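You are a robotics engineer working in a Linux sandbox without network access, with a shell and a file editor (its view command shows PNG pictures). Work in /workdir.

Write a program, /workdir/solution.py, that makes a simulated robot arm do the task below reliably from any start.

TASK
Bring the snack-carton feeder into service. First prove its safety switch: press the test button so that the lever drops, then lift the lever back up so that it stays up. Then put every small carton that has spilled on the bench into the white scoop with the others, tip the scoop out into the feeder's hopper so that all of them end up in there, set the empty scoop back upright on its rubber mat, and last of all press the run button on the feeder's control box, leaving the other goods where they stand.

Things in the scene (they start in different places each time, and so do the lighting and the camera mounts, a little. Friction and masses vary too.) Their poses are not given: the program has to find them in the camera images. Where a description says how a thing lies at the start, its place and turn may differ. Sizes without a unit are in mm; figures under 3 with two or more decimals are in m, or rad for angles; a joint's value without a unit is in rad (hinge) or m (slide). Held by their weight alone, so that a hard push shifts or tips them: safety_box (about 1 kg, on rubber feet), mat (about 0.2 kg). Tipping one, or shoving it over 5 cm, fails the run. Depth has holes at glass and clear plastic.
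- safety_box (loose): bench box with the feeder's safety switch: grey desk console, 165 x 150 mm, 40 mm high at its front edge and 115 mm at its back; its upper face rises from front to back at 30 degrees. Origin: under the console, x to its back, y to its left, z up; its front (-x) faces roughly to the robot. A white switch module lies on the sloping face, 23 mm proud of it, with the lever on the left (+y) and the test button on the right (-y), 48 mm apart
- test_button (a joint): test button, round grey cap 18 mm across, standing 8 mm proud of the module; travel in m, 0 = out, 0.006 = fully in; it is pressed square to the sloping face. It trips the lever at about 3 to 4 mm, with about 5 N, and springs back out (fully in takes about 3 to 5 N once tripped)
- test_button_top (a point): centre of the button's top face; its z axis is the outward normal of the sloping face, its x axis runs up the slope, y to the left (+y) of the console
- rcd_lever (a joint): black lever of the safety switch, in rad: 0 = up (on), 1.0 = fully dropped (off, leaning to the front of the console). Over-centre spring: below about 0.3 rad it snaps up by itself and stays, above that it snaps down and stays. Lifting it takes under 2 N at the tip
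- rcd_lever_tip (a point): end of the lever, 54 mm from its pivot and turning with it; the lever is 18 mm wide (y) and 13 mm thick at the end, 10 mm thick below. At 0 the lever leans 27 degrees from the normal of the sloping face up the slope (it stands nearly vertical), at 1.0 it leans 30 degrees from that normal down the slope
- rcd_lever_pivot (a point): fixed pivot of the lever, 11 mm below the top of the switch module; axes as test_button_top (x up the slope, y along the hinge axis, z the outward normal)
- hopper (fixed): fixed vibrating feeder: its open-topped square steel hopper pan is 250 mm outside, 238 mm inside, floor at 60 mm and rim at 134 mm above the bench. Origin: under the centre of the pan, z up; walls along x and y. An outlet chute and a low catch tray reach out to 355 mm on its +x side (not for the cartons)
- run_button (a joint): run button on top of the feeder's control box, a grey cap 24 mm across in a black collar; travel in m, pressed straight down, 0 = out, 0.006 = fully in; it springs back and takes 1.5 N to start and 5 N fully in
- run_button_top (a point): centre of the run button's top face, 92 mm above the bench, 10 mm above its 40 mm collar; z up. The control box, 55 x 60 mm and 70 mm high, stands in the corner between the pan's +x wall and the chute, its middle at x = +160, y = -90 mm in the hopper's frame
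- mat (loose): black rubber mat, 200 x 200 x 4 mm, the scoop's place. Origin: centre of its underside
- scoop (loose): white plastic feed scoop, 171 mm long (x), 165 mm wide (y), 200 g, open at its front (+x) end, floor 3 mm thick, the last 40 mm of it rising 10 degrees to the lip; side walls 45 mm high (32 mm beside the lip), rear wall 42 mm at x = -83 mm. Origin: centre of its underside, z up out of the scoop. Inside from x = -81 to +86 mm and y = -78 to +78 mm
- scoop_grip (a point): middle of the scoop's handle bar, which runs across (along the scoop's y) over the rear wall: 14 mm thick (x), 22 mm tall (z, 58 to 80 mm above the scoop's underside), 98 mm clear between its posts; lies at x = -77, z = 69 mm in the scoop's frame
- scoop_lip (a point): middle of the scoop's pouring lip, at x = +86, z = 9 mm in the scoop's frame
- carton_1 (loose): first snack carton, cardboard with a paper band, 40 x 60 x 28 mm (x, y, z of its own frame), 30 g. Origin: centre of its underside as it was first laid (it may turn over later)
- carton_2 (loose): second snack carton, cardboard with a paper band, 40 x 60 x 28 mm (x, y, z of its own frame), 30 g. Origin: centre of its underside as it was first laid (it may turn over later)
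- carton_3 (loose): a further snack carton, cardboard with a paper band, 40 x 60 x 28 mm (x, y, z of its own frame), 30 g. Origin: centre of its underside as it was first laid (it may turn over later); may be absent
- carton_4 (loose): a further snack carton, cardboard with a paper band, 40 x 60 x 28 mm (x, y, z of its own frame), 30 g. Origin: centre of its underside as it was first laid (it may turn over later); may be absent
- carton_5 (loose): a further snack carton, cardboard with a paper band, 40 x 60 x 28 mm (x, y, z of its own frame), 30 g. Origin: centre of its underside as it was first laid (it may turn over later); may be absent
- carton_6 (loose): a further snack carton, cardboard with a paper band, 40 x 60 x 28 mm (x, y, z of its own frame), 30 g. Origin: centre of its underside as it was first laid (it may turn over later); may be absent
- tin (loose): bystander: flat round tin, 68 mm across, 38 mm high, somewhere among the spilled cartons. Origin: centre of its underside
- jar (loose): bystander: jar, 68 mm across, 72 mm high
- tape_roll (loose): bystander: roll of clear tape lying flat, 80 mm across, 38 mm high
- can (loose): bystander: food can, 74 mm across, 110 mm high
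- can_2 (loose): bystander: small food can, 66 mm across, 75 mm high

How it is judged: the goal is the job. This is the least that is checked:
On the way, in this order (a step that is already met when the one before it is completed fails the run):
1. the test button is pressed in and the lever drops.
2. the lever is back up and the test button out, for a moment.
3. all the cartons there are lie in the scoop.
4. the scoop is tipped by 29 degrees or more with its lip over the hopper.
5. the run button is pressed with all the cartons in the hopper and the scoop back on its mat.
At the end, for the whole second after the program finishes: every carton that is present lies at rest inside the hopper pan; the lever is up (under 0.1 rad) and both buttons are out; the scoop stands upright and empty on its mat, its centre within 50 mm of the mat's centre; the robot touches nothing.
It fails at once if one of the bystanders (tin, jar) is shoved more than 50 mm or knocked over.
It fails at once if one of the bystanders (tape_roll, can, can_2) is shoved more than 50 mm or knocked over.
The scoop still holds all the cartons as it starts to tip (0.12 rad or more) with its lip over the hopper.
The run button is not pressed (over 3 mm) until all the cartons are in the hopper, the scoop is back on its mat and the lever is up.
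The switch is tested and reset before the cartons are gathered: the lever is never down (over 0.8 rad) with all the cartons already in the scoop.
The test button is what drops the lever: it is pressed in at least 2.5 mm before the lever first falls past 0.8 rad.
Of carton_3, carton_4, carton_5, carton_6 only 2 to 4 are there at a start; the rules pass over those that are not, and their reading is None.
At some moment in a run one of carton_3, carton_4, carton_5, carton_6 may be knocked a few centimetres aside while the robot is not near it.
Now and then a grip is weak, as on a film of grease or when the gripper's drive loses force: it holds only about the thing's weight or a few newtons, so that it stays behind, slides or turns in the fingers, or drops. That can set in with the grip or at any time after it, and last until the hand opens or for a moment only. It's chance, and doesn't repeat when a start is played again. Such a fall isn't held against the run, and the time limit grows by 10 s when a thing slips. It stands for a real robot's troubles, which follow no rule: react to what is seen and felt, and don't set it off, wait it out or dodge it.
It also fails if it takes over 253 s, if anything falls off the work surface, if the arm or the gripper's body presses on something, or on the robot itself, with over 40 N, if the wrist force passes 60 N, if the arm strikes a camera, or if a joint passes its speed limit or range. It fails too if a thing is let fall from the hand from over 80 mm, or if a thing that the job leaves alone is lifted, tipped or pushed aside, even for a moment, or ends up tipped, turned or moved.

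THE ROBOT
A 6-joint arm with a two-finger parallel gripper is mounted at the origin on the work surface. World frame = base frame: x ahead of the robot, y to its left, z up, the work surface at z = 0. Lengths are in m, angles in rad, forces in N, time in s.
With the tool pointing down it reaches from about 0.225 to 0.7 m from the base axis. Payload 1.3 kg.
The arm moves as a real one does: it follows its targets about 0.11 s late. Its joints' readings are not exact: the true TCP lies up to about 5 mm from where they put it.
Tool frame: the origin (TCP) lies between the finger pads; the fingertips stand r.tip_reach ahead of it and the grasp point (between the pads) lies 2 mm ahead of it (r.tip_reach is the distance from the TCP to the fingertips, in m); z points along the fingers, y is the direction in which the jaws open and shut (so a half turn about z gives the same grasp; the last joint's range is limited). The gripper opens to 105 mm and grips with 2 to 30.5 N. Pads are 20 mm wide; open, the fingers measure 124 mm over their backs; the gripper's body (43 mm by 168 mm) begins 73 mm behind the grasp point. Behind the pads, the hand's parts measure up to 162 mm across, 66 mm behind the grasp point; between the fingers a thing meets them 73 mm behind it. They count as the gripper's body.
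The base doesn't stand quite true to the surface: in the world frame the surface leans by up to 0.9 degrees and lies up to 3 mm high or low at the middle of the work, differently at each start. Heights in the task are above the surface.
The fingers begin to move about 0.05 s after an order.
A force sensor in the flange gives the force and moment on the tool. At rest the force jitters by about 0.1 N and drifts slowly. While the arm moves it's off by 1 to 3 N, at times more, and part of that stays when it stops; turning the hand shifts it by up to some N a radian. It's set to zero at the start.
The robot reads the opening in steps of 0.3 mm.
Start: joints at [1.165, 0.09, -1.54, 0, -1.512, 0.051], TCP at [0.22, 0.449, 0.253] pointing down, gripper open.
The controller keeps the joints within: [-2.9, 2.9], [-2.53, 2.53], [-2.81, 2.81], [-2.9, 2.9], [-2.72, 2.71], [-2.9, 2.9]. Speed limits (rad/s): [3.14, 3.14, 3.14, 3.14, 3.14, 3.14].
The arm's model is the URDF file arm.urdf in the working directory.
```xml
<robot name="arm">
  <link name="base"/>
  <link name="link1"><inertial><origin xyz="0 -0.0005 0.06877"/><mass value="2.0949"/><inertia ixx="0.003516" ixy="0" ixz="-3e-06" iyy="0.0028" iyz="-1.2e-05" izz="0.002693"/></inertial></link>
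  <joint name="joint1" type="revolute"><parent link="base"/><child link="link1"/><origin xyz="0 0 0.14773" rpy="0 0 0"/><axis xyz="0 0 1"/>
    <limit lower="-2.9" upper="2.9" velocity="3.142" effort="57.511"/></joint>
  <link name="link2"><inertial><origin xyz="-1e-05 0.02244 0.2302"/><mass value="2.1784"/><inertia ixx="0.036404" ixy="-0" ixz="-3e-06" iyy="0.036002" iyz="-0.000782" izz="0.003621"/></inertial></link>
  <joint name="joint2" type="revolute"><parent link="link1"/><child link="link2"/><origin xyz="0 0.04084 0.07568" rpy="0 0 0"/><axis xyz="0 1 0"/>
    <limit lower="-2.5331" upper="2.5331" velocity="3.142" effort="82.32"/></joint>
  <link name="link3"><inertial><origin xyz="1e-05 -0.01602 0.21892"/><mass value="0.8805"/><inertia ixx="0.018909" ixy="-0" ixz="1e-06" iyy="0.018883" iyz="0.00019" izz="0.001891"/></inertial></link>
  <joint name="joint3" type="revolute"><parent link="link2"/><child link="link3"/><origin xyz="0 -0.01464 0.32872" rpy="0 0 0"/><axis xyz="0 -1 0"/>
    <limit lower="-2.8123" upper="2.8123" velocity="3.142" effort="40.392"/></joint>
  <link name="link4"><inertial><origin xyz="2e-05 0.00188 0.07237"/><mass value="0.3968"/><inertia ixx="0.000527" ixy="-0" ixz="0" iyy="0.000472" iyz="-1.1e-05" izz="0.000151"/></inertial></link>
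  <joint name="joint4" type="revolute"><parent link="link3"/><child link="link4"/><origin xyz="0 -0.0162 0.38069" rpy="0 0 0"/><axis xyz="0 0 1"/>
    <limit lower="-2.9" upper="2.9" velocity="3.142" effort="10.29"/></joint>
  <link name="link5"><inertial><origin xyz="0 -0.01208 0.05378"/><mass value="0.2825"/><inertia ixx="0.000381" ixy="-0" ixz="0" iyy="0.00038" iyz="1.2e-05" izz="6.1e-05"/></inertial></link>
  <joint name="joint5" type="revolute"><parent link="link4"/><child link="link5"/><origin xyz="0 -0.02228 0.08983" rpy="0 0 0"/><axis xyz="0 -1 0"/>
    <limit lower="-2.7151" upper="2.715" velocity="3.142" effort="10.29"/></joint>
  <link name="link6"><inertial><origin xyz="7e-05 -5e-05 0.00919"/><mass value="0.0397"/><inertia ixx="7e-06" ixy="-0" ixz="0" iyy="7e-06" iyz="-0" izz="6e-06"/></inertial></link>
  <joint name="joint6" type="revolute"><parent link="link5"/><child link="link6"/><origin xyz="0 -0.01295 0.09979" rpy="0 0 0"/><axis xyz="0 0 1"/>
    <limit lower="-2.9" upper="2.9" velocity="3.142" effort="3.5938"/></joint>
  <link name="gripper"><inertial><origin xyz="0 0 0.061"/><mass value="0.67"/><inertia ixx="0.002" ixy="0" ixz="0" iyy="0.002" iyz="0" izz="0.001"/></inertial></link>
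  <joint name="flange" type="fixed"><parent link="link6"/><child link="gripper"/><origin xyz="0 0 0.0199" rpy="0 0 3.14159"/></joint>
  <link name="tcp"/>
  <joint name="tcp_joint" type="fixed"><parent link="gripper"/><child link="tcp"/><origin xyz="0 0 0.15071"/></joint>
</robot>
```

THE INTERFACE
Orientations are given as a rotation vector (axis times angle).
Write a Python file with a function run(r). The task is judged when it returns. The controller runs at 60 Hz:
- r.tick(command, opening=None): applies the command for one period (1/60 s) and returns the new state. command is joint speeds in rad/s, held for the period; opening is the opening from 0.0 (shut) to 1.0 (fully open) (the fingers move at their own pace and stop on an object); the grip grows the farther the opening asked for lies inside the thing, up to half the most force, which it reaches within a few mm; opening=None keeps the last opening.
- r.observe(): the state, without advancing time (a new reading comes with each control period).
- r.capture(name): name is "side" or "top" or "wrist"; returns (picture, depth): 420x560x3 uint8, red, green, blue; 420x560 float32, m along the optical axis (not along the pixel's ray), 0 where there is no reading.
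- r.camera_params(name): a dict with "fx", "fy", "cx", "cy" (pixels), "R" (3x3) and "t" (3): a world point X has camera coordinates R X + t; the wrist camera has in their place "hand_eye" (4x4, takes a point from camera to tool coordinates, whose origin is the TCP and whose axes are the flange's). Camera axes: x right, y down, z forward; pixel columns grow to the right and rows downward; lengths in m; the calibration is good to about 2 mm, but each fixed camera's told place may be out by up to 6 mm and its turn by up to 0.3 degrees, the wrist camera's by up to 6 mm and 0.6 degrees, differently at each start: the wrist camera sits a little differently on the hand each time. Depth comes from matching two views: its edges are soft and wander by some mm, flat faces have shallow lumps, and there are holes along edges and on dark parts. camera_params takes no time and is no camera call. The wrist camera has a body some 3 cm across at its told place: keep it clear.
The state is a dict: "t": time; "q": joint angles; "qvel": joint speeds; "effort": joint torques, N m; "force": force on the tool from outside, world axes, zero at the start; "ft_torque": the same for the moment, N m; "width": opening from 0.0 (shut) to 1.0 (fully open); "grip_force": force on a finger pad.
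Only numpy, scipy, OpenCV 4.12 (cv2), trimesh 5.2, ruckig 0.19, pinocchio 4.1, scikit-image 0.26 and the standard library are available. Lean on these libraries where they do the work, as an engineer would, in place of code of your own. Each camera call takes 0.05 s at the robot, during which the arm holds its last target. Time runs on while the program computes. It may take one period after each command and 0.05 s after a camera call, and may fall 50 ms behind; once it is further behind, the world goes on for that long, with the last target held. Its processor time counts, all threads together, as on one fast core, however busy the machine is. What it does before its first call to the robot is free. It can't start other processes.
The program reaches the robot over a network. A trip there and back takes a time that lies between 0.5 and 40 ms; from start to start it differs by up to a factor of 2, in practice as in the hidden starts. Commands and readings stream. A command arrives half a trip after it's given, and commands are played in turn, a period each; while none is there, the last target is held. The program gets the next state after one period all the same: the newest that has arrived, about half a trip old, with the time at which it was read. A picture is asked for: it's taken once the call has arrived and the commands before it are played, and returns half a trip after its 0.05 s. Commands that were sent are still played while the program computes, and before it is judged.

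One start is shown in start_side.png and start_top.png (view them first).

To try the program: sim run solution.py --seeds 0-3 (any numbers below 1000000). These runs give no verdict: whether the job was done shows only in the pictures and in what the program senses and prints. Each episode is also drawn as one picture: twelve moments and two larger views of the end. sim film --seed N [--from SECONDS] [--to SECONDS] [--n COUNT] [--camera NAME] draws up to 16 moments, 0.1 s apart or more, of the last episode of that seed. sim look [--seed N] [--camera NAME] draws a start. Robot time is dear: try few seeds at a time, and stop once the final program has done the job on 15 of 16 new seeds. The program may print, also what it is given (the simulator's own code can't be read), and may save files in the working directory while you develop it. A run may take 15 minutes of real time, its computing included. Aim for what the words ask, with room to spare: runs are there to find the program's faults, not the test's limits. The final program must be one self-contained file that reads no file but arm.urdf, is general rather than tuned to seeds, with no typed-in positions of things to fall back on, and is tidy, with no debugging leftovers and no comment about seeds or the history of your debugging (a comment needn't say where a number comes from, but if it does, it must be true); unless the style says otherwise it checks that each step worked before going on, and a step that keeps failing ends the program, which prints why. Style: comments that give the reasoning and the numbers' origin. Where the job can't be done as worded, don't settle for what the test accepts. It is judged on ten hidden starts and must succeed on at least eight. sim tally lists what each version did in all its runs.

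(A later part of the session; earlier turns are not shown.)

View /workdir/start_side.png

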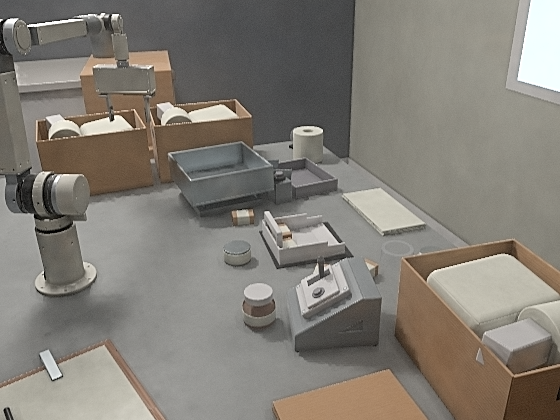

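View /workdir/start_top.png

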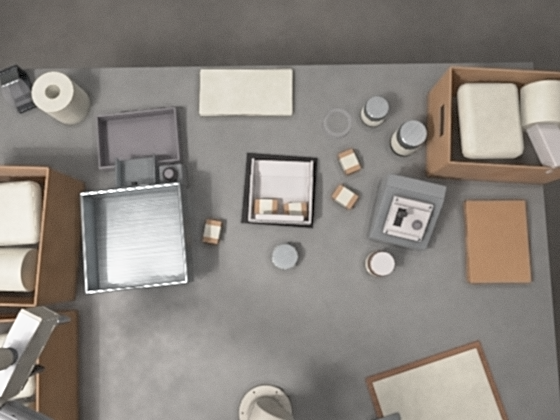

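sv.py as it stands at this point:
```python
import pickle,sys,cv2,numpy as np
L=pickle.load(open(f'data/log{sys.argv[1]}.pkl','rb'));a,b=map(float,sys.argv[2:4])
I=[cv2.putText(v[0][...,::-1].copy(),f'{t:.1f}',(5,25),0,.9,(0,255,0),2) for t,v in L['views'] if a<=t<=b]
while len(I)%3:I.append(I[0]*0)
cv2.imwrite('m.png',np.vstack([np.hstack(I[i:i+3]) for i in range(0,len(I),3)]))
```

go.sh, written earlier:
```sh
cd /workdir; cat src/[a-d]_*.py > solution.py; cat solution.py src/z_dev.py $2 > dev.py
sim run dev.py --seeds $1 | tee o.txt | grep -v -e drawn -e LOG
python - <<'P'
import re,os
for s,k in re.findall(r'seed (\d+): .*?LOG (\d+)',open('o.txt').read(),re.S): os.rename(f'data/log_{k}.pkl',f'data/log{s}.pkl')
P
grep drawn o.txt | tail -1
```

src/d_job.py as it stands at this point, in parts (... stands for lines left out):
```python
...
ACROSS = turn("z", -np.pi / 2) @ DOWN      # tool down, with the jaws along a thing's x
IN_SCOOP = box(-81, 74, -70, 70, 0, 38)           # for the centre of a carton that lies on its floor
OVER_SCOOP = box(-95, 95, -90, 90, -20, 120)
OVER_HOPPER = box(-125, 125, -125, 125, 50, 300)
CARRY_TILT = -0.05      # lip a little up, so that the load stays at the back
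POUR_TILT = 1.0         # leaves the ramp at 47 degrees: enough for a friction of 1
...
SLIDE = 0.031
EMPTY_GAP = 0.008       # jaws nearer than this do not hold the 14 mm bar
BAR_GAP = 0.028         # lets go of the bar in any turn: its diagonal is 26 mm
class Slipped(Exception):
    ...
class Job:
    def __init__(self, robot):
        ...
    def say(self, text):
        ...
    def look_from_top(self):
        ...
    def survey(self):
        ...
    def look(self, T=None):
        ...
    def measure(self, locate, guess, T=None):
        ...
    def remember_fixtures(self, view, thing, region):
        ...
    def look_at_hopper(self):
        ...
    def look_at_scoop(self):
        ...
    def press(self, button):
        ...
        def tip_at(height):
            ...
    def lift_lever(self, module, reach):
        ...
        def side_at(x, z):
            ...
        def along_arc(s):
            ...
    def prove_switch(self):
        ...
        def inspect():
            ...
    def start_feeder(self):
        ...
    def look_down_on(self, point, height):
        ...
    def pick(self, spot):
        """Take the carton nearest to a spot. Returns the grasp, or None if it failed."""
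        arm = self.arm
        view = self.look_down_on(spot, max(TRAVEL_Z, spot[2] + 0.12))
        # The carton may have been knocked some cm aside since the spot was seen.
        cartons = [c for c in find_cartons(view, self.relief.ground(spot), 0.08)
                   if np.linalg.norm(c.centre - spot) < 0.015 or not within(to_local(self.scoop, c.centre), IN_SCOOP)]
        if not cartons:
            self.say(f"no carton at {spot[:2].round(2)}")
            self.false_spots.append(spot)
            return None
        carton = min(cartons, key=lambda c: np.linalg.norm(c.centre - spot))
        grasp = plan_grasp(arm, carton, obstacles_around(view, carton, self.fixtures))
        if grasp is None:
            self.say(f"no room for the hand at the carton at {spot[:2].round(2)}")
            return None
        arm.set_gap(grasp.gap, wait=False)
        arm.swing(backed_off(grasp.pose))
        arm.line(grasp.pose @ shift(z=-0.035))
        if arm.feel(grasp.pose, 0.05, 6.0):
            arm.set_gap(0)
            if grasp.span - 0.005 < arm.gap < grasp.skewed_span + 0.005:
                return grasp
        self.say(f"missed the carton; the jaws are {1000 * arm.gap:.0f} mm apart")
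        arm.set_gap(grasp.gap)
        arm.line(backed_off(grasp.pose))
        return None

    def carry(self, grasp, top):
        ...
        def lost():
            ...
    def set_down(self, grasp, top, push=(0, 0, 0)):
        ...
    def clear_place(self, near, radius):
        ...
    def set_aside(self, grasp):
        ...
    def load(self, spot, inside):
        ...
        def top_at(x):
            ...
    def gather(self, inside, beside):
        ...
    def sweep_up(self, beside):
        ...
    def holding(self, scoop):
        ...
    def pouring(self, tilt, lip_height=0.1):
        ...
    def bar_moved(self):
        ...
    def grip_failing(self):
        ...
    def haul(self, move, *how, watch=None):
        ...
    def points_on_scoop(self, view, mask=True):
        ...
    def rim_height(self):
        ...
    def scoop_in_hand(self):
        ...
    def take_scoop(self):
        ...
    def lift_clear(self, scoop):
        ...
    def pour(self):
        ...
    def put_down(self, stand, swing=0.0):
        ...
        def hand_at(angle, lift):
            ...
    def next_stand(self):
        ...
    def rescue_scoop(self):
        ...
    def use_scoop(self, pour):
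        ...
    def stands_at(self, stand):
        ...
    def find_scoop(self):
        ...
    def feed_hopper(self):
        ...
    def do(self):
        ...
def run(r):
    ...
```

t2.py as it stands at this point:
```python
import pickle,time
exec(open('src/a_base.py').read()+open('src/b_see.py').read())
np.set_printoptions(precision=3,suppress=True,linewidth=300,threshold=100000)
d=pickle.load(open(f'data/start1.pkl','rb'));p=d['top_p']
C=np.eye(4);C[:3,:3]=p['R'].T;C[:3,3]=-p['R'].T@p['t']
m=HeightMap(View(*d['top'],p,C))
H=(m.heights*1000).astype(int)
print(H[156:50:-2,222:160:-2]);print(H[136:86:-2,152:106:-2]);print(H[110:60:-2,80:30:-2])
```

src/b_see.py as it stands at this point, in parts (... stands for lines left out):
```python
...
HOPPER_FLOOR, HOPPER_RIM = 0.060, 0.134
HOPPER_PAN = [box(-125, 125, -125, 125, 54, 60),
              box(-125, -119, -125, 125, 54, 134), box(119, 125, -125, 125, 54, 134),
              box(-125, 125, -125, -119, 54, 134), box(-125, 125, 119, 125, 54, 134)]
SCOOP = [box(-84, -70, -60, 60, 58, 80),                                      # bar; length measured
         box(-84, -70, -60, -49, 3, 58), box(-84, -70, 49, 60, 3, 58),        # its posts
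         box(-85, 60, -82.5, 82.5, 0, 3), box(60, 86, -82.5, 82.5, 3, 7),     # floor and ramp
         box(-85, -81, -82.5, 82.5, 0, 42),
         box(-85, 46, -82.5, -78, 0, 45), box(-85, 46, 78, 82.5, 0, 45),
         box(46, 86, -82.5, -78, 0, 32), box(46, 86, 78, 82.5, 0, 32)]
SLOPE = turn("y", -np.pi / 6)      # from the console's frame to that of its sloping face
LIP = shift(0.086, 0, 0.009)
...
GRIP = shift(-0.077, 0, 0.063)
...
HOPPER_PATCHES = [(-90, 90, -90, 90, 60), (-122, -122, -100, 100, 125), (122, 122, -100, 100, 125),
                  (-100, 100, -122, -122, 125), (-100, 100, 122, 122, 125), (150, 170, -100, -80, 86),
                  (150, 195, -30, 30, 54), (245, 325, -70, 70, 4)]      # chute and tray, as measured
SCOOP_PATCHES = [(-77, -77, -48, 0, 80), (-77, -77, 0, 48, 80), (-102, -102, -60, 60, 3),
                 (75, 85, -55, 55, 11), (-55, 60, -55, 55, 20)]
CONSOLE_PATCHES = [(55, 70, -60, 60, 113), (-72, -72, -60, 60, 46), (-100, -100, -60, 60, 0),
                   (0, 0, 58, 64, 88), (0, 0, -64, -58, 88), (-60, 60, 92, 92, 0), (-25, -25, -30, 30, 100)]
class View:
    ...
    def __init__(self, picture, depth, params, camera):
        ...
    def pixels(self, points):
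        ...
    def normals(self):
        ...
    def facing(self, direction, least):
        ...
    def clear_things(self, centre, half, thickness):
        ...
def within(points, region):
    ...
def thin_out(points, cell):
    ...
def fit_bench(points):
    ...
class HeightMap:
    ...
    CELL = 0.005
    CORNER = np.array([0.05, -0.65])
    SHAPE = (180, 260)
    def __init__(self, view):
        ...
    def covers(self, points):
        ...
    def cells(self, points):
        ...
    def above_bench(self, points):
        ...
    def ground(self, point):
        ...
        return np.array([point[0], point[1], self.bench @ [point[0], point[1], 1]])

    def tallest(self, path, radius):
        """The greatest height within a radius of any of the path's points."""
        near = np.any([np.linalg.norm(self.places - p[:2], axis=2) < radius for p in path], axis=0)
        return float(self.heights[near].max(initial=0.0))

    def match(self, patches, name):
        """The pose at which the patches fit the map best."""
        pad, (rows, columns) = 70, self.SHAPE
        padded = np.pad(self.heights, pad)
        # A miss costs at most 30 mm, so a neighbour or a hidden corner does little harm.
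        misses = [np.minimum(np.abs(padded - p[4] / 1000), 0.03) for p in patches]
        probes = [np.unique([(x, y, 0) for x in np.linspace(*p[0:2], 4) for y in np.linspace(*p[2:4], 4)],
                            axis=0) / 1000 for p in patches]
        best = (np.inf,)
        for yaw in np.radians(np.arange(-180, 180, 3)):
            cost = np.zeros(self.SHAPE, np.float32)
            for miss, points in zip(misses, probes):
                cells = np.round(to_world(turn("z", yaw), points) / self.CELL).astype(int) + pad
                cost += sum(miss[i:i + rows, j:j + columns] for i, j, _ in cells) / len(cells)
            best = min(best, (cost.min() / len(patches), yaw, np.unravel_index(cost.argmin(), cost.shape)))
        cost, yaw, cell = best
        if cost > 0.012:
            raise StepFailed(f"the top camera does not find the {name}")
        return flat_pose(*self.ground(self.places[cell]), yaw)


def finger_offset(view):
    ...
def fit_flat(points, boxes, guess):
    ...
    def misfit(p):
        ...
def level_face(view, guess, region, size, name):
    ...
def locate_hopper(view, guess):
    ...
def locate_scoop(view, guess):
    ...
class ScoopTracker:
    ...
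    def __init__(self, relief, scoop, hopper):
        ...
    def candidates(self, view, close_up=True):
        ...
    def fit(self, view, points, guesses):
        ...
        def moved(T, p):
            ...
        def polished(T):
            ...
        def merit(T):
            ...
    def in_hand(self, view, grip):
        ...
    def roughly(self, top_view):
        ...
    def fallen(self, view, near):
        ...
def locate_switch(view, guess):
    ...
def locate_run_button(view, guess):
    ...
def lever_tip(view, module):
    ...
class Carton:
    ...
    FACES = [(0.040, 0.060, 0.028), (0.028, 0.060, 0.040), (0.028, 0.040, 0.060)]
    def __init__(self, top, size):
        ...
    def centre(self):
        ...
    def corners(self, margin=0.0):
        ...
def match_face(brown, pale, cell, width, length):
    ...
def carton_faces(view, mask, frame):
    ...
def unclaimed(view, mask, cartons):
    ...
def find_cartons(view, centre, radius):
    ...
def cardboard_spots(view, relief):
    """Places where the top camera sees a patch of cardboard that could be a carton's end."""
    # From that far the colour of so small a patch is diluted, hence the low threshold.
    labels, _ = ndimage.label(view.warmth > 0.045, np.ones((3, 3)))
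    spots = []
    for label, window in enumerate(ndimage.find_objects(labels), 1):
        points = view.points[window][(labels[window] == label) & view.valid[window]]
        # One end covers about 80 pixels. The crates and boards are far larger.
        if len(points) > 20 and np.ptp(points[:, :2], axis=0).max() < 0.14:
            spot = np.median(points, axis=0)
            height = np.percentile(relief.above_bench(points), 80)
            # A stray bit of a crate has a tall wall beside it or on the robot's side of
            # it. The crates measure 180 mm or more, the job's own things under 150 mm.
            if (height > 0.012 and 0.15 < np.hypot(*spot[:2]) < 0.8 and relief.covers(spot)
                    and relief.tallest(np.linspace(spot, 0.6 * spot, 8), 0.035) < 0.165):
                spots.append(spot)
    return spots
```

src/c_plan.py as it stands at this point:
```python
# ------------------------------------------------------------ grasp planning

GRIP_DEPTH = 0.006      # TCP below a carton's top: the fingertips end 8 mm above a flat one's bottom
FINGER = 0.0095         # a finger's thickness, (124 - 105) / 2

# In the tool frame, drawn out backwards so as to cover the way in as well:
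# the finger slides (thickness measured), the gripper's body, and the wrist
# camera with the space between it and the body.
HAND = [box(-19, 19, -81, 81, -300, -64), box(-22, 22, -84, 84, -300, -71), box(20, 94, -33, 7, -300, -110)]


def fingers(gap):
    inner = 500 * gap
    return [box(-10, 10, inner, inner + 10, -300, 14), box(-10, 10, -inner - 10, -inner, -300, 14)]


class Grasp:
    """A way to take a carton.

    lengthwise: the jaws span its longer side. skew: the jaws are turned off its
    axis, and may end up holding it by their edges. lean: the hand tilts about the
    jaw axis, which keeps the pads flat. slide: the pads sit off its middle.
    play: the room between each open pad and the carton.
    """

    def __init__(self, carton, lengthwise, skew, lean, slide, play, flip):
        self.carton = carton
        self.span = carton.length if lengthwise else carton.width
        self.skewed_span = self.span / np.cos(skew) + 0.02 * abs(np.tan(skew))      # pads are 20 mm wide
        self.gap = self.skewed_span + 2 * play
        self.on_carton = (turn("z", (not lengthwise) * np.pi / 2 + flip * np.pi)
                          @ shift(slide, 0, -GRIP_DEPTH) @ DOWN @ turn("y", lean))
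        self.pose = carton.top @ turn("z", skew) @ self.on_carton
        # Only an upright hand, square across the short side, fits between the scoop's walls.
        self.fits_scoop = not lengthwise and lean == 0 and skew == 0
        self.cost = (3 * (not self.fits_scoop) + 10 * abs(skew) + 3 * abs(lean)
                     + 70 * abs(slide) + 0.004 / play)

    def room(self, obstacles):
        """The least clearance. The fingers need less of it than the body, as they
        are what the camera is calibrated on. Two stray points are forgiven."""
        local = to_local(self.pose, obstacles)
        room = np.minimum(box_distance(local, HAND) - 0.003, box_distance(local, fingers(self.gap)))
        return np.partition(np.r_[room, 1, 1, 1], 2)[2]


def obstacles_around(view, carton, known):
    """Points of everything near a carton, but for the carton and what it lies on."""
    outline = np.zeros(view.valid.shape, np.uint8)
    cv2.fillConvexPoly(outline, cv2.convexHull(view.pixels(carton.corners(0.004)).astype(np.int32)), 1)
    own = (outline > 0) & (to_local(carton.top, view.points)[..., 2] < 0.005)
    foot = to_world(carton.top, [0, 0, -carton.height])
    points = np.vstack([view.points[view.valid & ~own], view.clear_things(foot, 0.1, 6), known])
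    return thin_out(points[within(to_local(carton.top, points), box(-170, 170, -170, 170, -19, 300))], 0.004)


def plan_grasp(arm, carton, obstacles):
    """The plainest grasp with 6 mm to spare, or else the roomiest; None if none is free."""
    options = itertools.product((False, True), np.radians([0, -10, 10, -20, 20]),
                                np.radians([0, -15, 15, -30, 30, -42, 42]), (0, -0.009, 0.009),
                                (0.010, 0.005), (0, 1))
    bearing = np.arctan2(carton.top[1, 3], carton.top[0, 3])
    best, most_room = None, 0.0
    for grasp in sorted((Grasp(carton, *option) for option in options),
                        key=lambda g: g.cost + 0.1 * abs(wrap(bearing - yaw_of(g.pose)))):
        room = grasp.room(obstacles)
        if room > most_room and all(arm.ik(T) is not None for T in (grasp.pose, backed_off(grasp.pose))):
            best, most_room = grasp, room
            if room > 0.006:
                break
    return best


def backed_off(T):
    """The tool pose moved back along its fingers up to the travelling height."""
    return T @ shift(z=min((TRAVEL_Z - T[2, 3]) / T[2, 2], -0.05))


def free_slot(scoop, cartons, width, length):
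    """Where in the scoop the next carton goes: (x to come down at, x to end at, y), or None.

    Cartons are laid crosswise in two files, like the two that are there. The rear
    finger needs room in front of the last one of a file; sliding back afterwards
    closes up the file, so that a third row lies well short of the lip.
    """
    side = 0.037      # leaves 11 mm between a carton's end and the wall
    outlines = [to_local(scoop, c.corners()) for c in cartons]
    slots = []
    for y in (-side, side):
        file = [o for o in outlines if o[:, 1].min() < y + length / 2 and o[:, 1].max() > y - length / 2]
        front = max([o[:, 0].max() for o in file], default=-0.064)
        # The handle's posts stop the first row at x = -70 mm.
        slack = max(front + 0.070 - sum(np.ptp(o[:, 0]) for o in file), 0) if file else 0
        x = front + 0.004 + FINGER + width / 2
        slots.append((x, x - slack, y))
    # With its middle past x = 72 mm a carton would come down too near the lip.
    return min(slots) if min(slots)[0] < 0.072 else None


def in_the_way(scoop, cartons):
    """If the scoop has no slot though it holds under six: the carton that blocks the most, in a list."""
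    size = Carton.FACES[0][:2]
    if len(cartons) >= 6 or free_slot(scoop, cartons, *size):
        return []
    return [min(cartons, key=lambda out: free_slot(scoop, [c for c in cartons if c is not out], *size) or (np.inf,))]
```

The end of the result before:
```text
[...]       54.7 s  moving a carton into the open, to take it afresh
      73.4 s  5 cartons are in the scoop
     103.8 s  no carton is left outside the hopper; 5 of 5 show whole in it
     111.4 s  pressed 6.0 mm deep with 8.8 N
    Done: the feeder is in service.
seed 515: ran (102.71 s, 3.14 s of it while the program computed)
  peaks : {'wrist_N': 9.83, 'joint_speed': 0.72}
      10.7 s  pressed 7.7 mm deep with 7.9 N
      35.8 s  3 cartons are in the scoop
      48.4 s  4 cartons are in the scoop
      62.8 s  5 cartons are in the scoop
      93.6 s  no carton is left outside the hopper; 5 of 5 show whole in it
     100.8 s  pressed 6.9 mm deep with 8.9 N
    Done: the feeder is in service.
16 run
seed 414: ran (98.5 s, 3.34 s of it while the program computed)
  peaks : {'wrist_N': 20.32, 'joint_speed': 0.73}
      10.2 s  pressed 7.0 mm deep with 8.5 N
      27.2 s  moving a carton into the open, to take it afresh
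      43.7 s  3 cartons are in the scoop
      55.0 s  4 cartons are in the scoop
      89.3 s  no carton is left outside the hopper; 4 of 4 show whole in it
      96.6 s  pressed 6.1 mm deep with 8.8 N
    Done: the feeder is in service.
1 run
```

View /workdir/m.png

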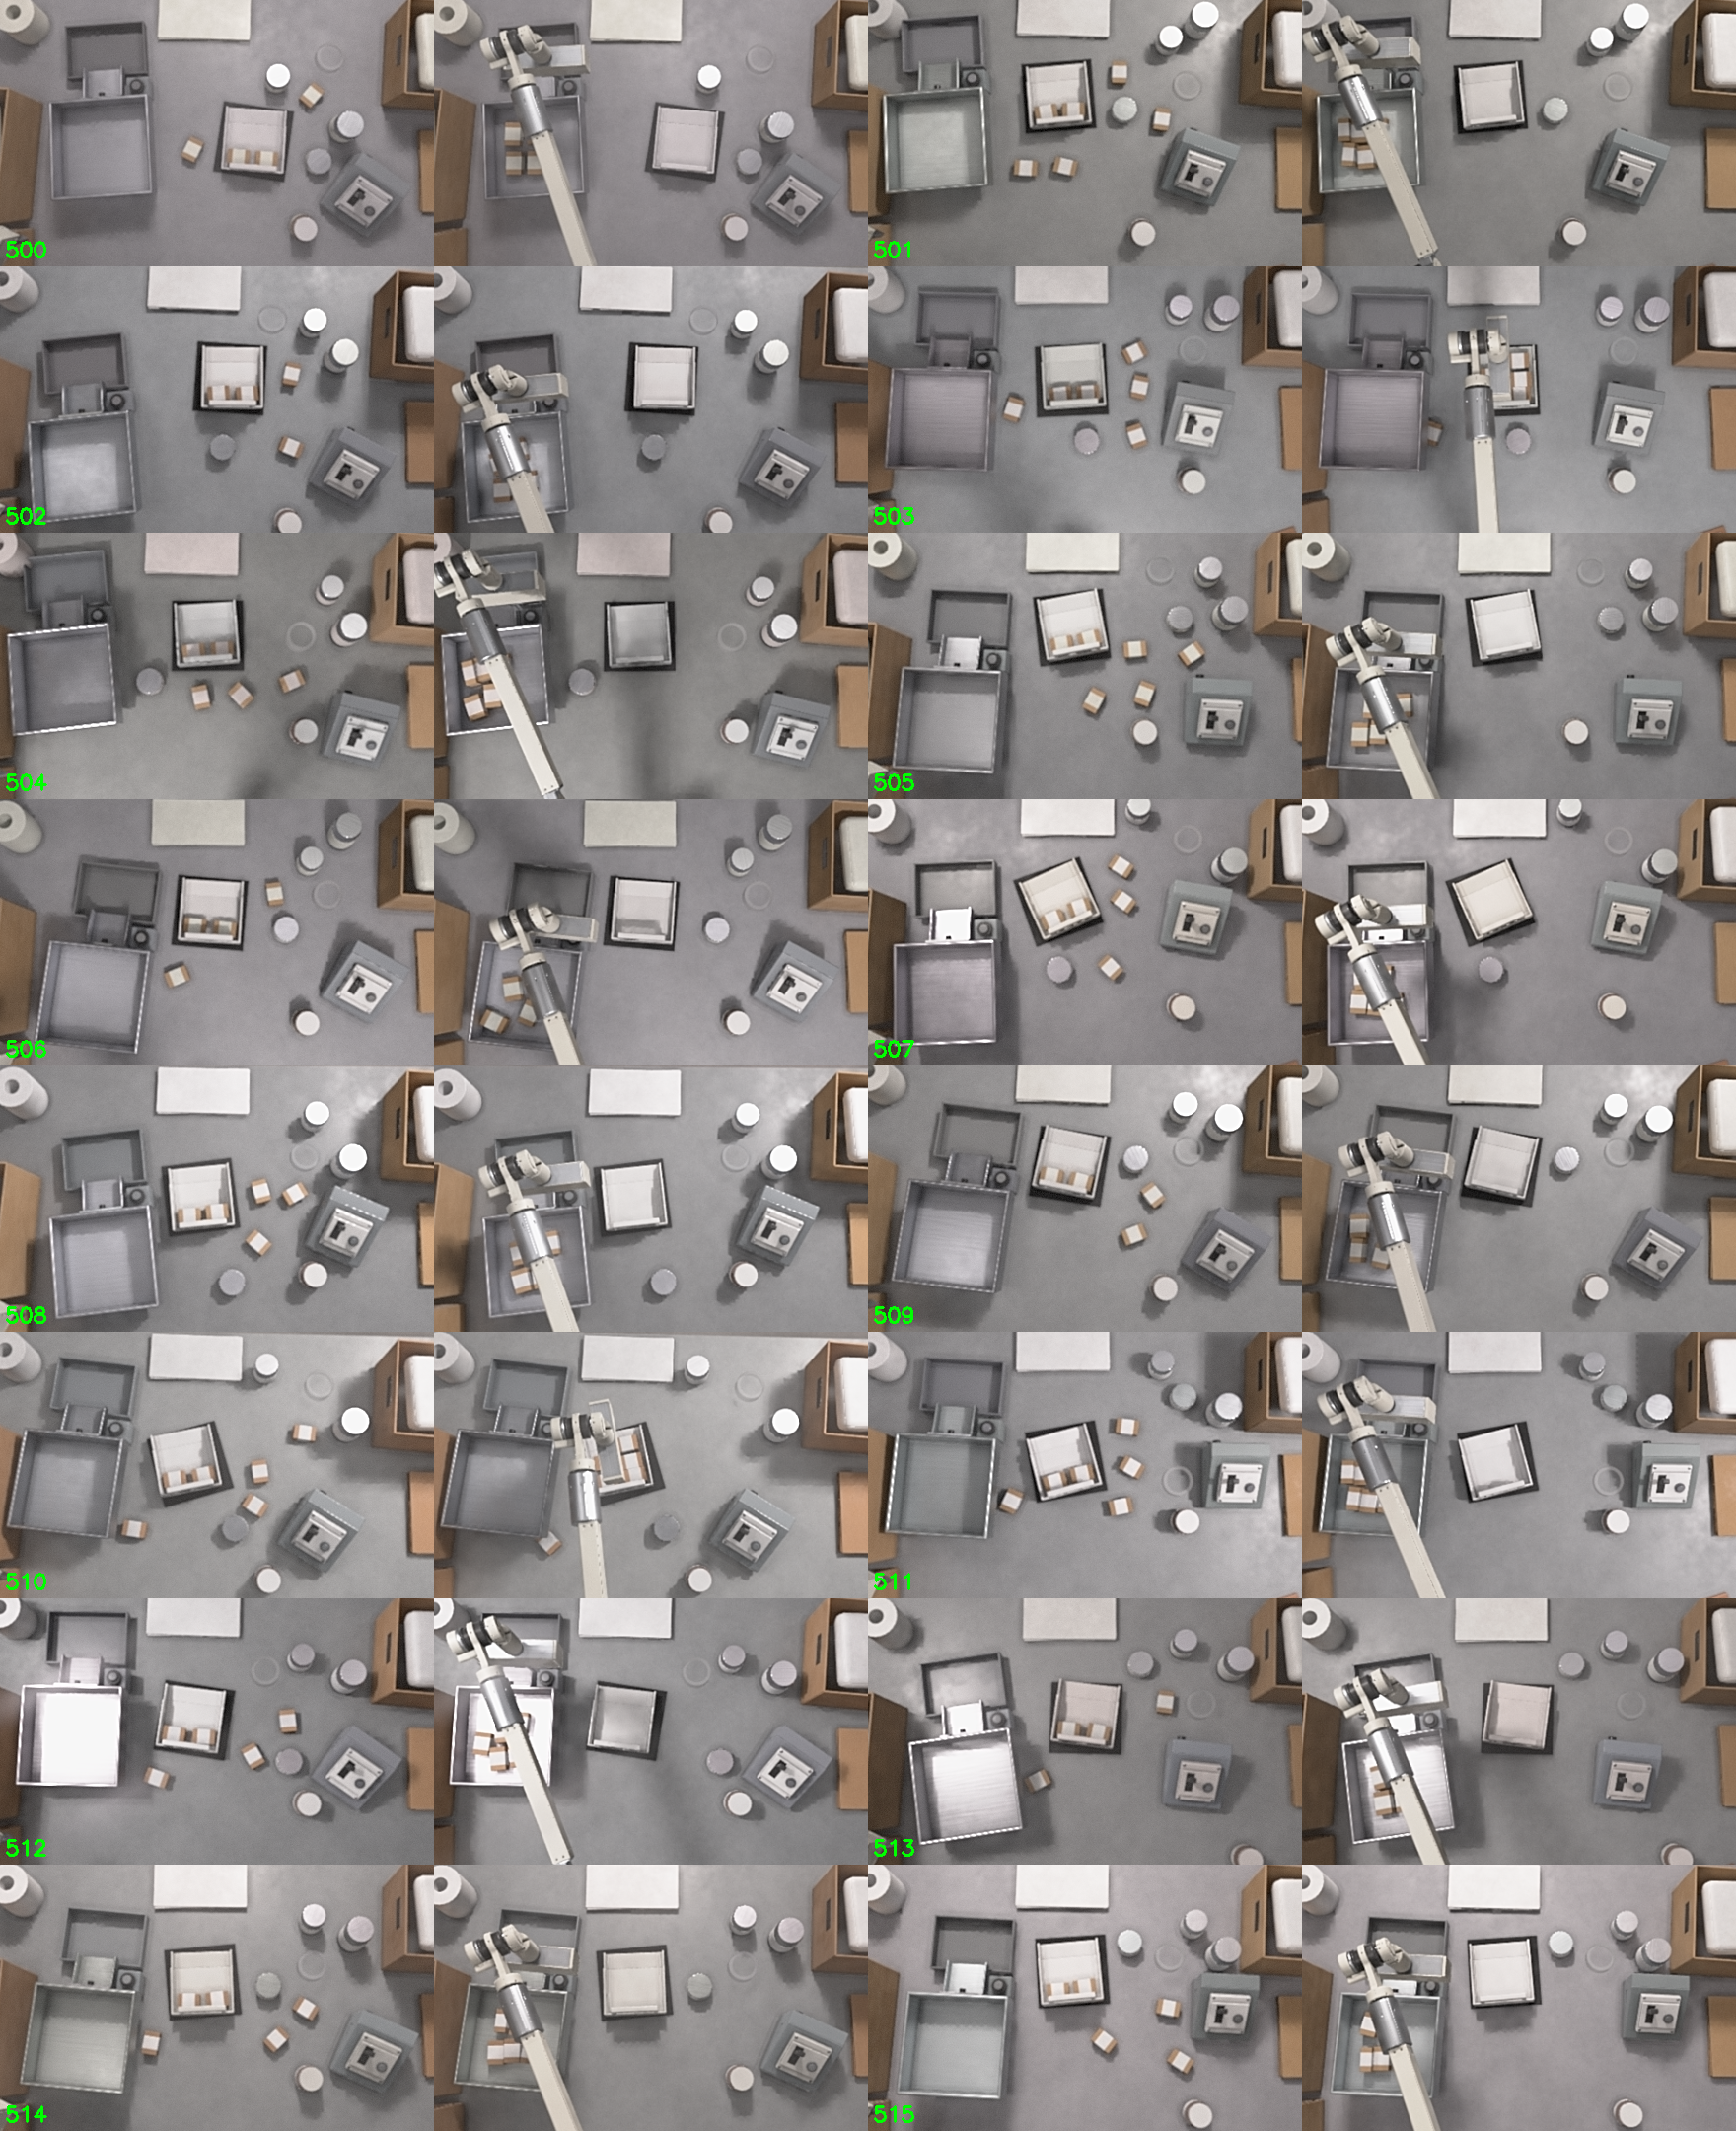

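```bash
cd /workdir; python - <<'E'
def rep(f,a,b):
    s=open(f).read();assert a in s,a
    open(f,'w').write(s.replace(a,b))
s=open('src/d_job.py').read()
a=s.index("    def pick(");b=s.index("        grasp = plan_grasp(")
s=s[:a]+'''    def views_of(self, spot):
        """Wrist views of a spot, each taken only when it is asked for.

        The camera sits to one side of the hand, so a wall can hide a carton at its
        foot from the first view. The others come from the side away from the wall.
        """
        height = max(TRAVEL_Z, spot[2] + 0.12)
        yield self.look_down_on(spot, height)
        away = spot[:2] - self.fixtures[:, :2]
        away = away[np.linalg.norm(away, axis=1) < 0.08]
        if len(away):
            bearing = np.arctan2(spot[1], spot[0])
            side = np.arctan2(*away.mean(axis=0)[::-1])
            yaw = bearing + np.clip(wrap(side - bearing), -2.4, 2.4)      # within the last joint's range
            for offset in (0.04, 0.11):
                x, y = spot[:2] + offset * np.array([np.cos(side), np.sin(side)])
                if self.arm.ik(flat_pose(x, y, height, yaw) @ DOWN) is not None and self.relief.open_to([x, y], 0.07):
                    yield self.look(flat_pose(x, y, height, yaw) @ DOWN)

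    def pick(self, spot):
        """Take the carton nearest to a spot. Returns the grasp, or None if it failed."""
        arm = self.arm
        carton = None
        for new_view in self.views_of(spot):
            # The carton may have been knocked some cm aside since the spot was seen.
            found = [c for c in find_cartons(new_view, self.relief.ground(spot), 0.08)
                     if np.linalg.norm(c.centre - spot) < 0.015 or not within(to_local(self.scoop, c.centre), IN_SCOOP)]
            if found:
                carton, view = min(found, key=lambda c: np.linalg.norm(c.centre - spot)), new_view
                if carton.width == Carton.FACES[0][0]:      # a smaller face may be a half-hidden large one
                    break
        if carton is None:
            self.say(f"no carton at {spot[:2].round(2)}")
            self.false_spots.append(spot)
            return None
'''+s[b:]
open('src/d_job.py','w').write(s)
rep('src/b_see.py','''    def match(self, patches''','''    def open_to(self, point, radius):
        """No crate is at a point or on the robot's side of it.

        The crates measure 180 mm or more, the things of the job under 150 mm.
        """
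        return self.tallest(np.outer(np.linspace(0.6, 1, 8), point), radius) < 0.165

    def match(self, patches''')
rep('src/b_see.py','''            # A stray bit of a crate has a tall wall beside it or on the robot's side of
            # it. The crates measure 180 mm or more, the job's own things under 150 mm.
            if (height > 0.012 and 0.15 < np.hypot(*spot[:2]) < 0.8 and relief.covers(spot)
                    and relief.tallest(np.linspace(spot, 0.6 * spot, 8), 0.035) < 0.165):
''','''            reachable = 0.15 < np.hypot(*spot[:2]) < 0.8 and relief.covers(spot)
            if height > 0.012 and reachable and relief.open_to(spot, 0.035):
''')
rep('src/c_plan.py','''        self.on_carton = (turn(''','''        # At most the pads' middle comes within 8 mm of the carton's edge.
        slide = np.sign(slide) * min(abs(slide), (carton.width if lengthwise else carton.length) / 2 - 0.008)
        self.on_carton = (turn(''')
rep('src/c_plan.py','(0, -0.009, 0.009),\n                                ','\n                                (0, -0.009, 0.009, -0.02, 0.02), ')
rep('src/c_plan.py','42, 42]), \n','42, 42]),\n')
rep('src/c_plan.py','70 * abs(slide)','(slide / 0.011) ** 2')
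E
bash go.sh 503,510 | grep -v lever; python sv.py 503 60 72; cp m.png a.png; python sv.py 510 59 66; python -c "
import cv2,numpy as np;cv2.imwrite('m.png',np.vstack([cv2.imread(f+'.png') for f in 'am']))"
```

View /workdir/m.png

```text
seed 503: ran (150.62 s, 7.47 s of it while the program computed)
  peaks (forces smoothed over 0.04 s; joint_speed as a share of its limit): {'wrist_N': 10.65, 'joint_speed': 0.73}
  printed:
      10.3 s  pressed 6.8 mm deep with 9.6 N
        grasp [ 0.655  -0.1513  0.0134] 0.04 0.06 [ 0.4     0.04    0.0253 -1.    ]
      33.6 s  3 cartons are in the scoop
        grasp [ 0.5563 -0.1619  0.0124] 0.04 0.06 [ 3.4     0.06    0.0163 -1.    ]
      40.1 s  moving a carton into the open, to take it afresh
        grasp [ 0.3229 -0.0984  0.01  ] 0.04 0.06 [ 0.4     0.04    0.0492 -1.    ]
      58.6 s  4 cartons are in the scoop
      63.8 s  no carton at [0.52 0.18]
      65.1 s  4 cartons are in the scoop
        grasp [0.4403 0.2177 0.0103] 0.04 0.06 [ 6.5609  0.06    0.0069 -0.866 ]
      77.8 s  moving a carton into the open, to take it afresh
        grasp [0.3937 0.1085 0.0103] 0.04 0.06 [ 0.4     0.04    0.0224 -1.    ]
      95.8 s  5 cartons are in the scoop
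        grasp [ 0.4239 -0.1503  0.011 ] 0.04 0.06 [ 0.4     0.04    0.0086 -1.    ]
     109.1 s  6 cartons are in the scoop
        rim 2243 0.049
        rim 2245 0.0465
        left 0
     140.3 s  no carton is left outside the hopper; 6 of 6 show whole in it
     140.3 s  the scoop is back on its mat, empty
     148.4 s  pressed 6.7 mm deep with 8.9 N
    Done: the feeder is in service.
seed 510: ran (77.34 s, 3.03 s of it while the program computed)
  peaks (forces smoothed over 0.04 s; joint_speed as a share of its limit): {'wrist_N': 9.41, 'joint_speed': 0.73}
  printed:
       9.8 s  pressed 6.5 mm deep with 9.0 N
        grasp [ 0.6496 -0.2627  0.0089] 0.04 0.06 [ 0.4     0.04    0.0178 -1.    ]
      34.8 s  3 cartons are in the scoop
        grasp [ 0.54   -0.1391  0.0083] 0.04 0.06 [ 0.4     0.04    0.0461 -1.    ]
      47.8 s  4 cartons are in the scoop
        grasp [ 0.4458 -0.1282  0.0079] 0.04 0.06 [ 0.4     0.04    0.0085 -1.    ]
      61.4 s  5 cartons are in the scoop
        grasp [0.3389 0.2468 0.0074] 0.04 0.06 [ 4.9708  0.04    0.0152 -0.866 ]
      71.1 s  moving a carton into the open, to take it afresh
    Stopped: the way to [0.26  0.17  0.053] is out of reach.
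2 run
seed 510 drawn, picture: /workdir/pics/film_130_510.png
```

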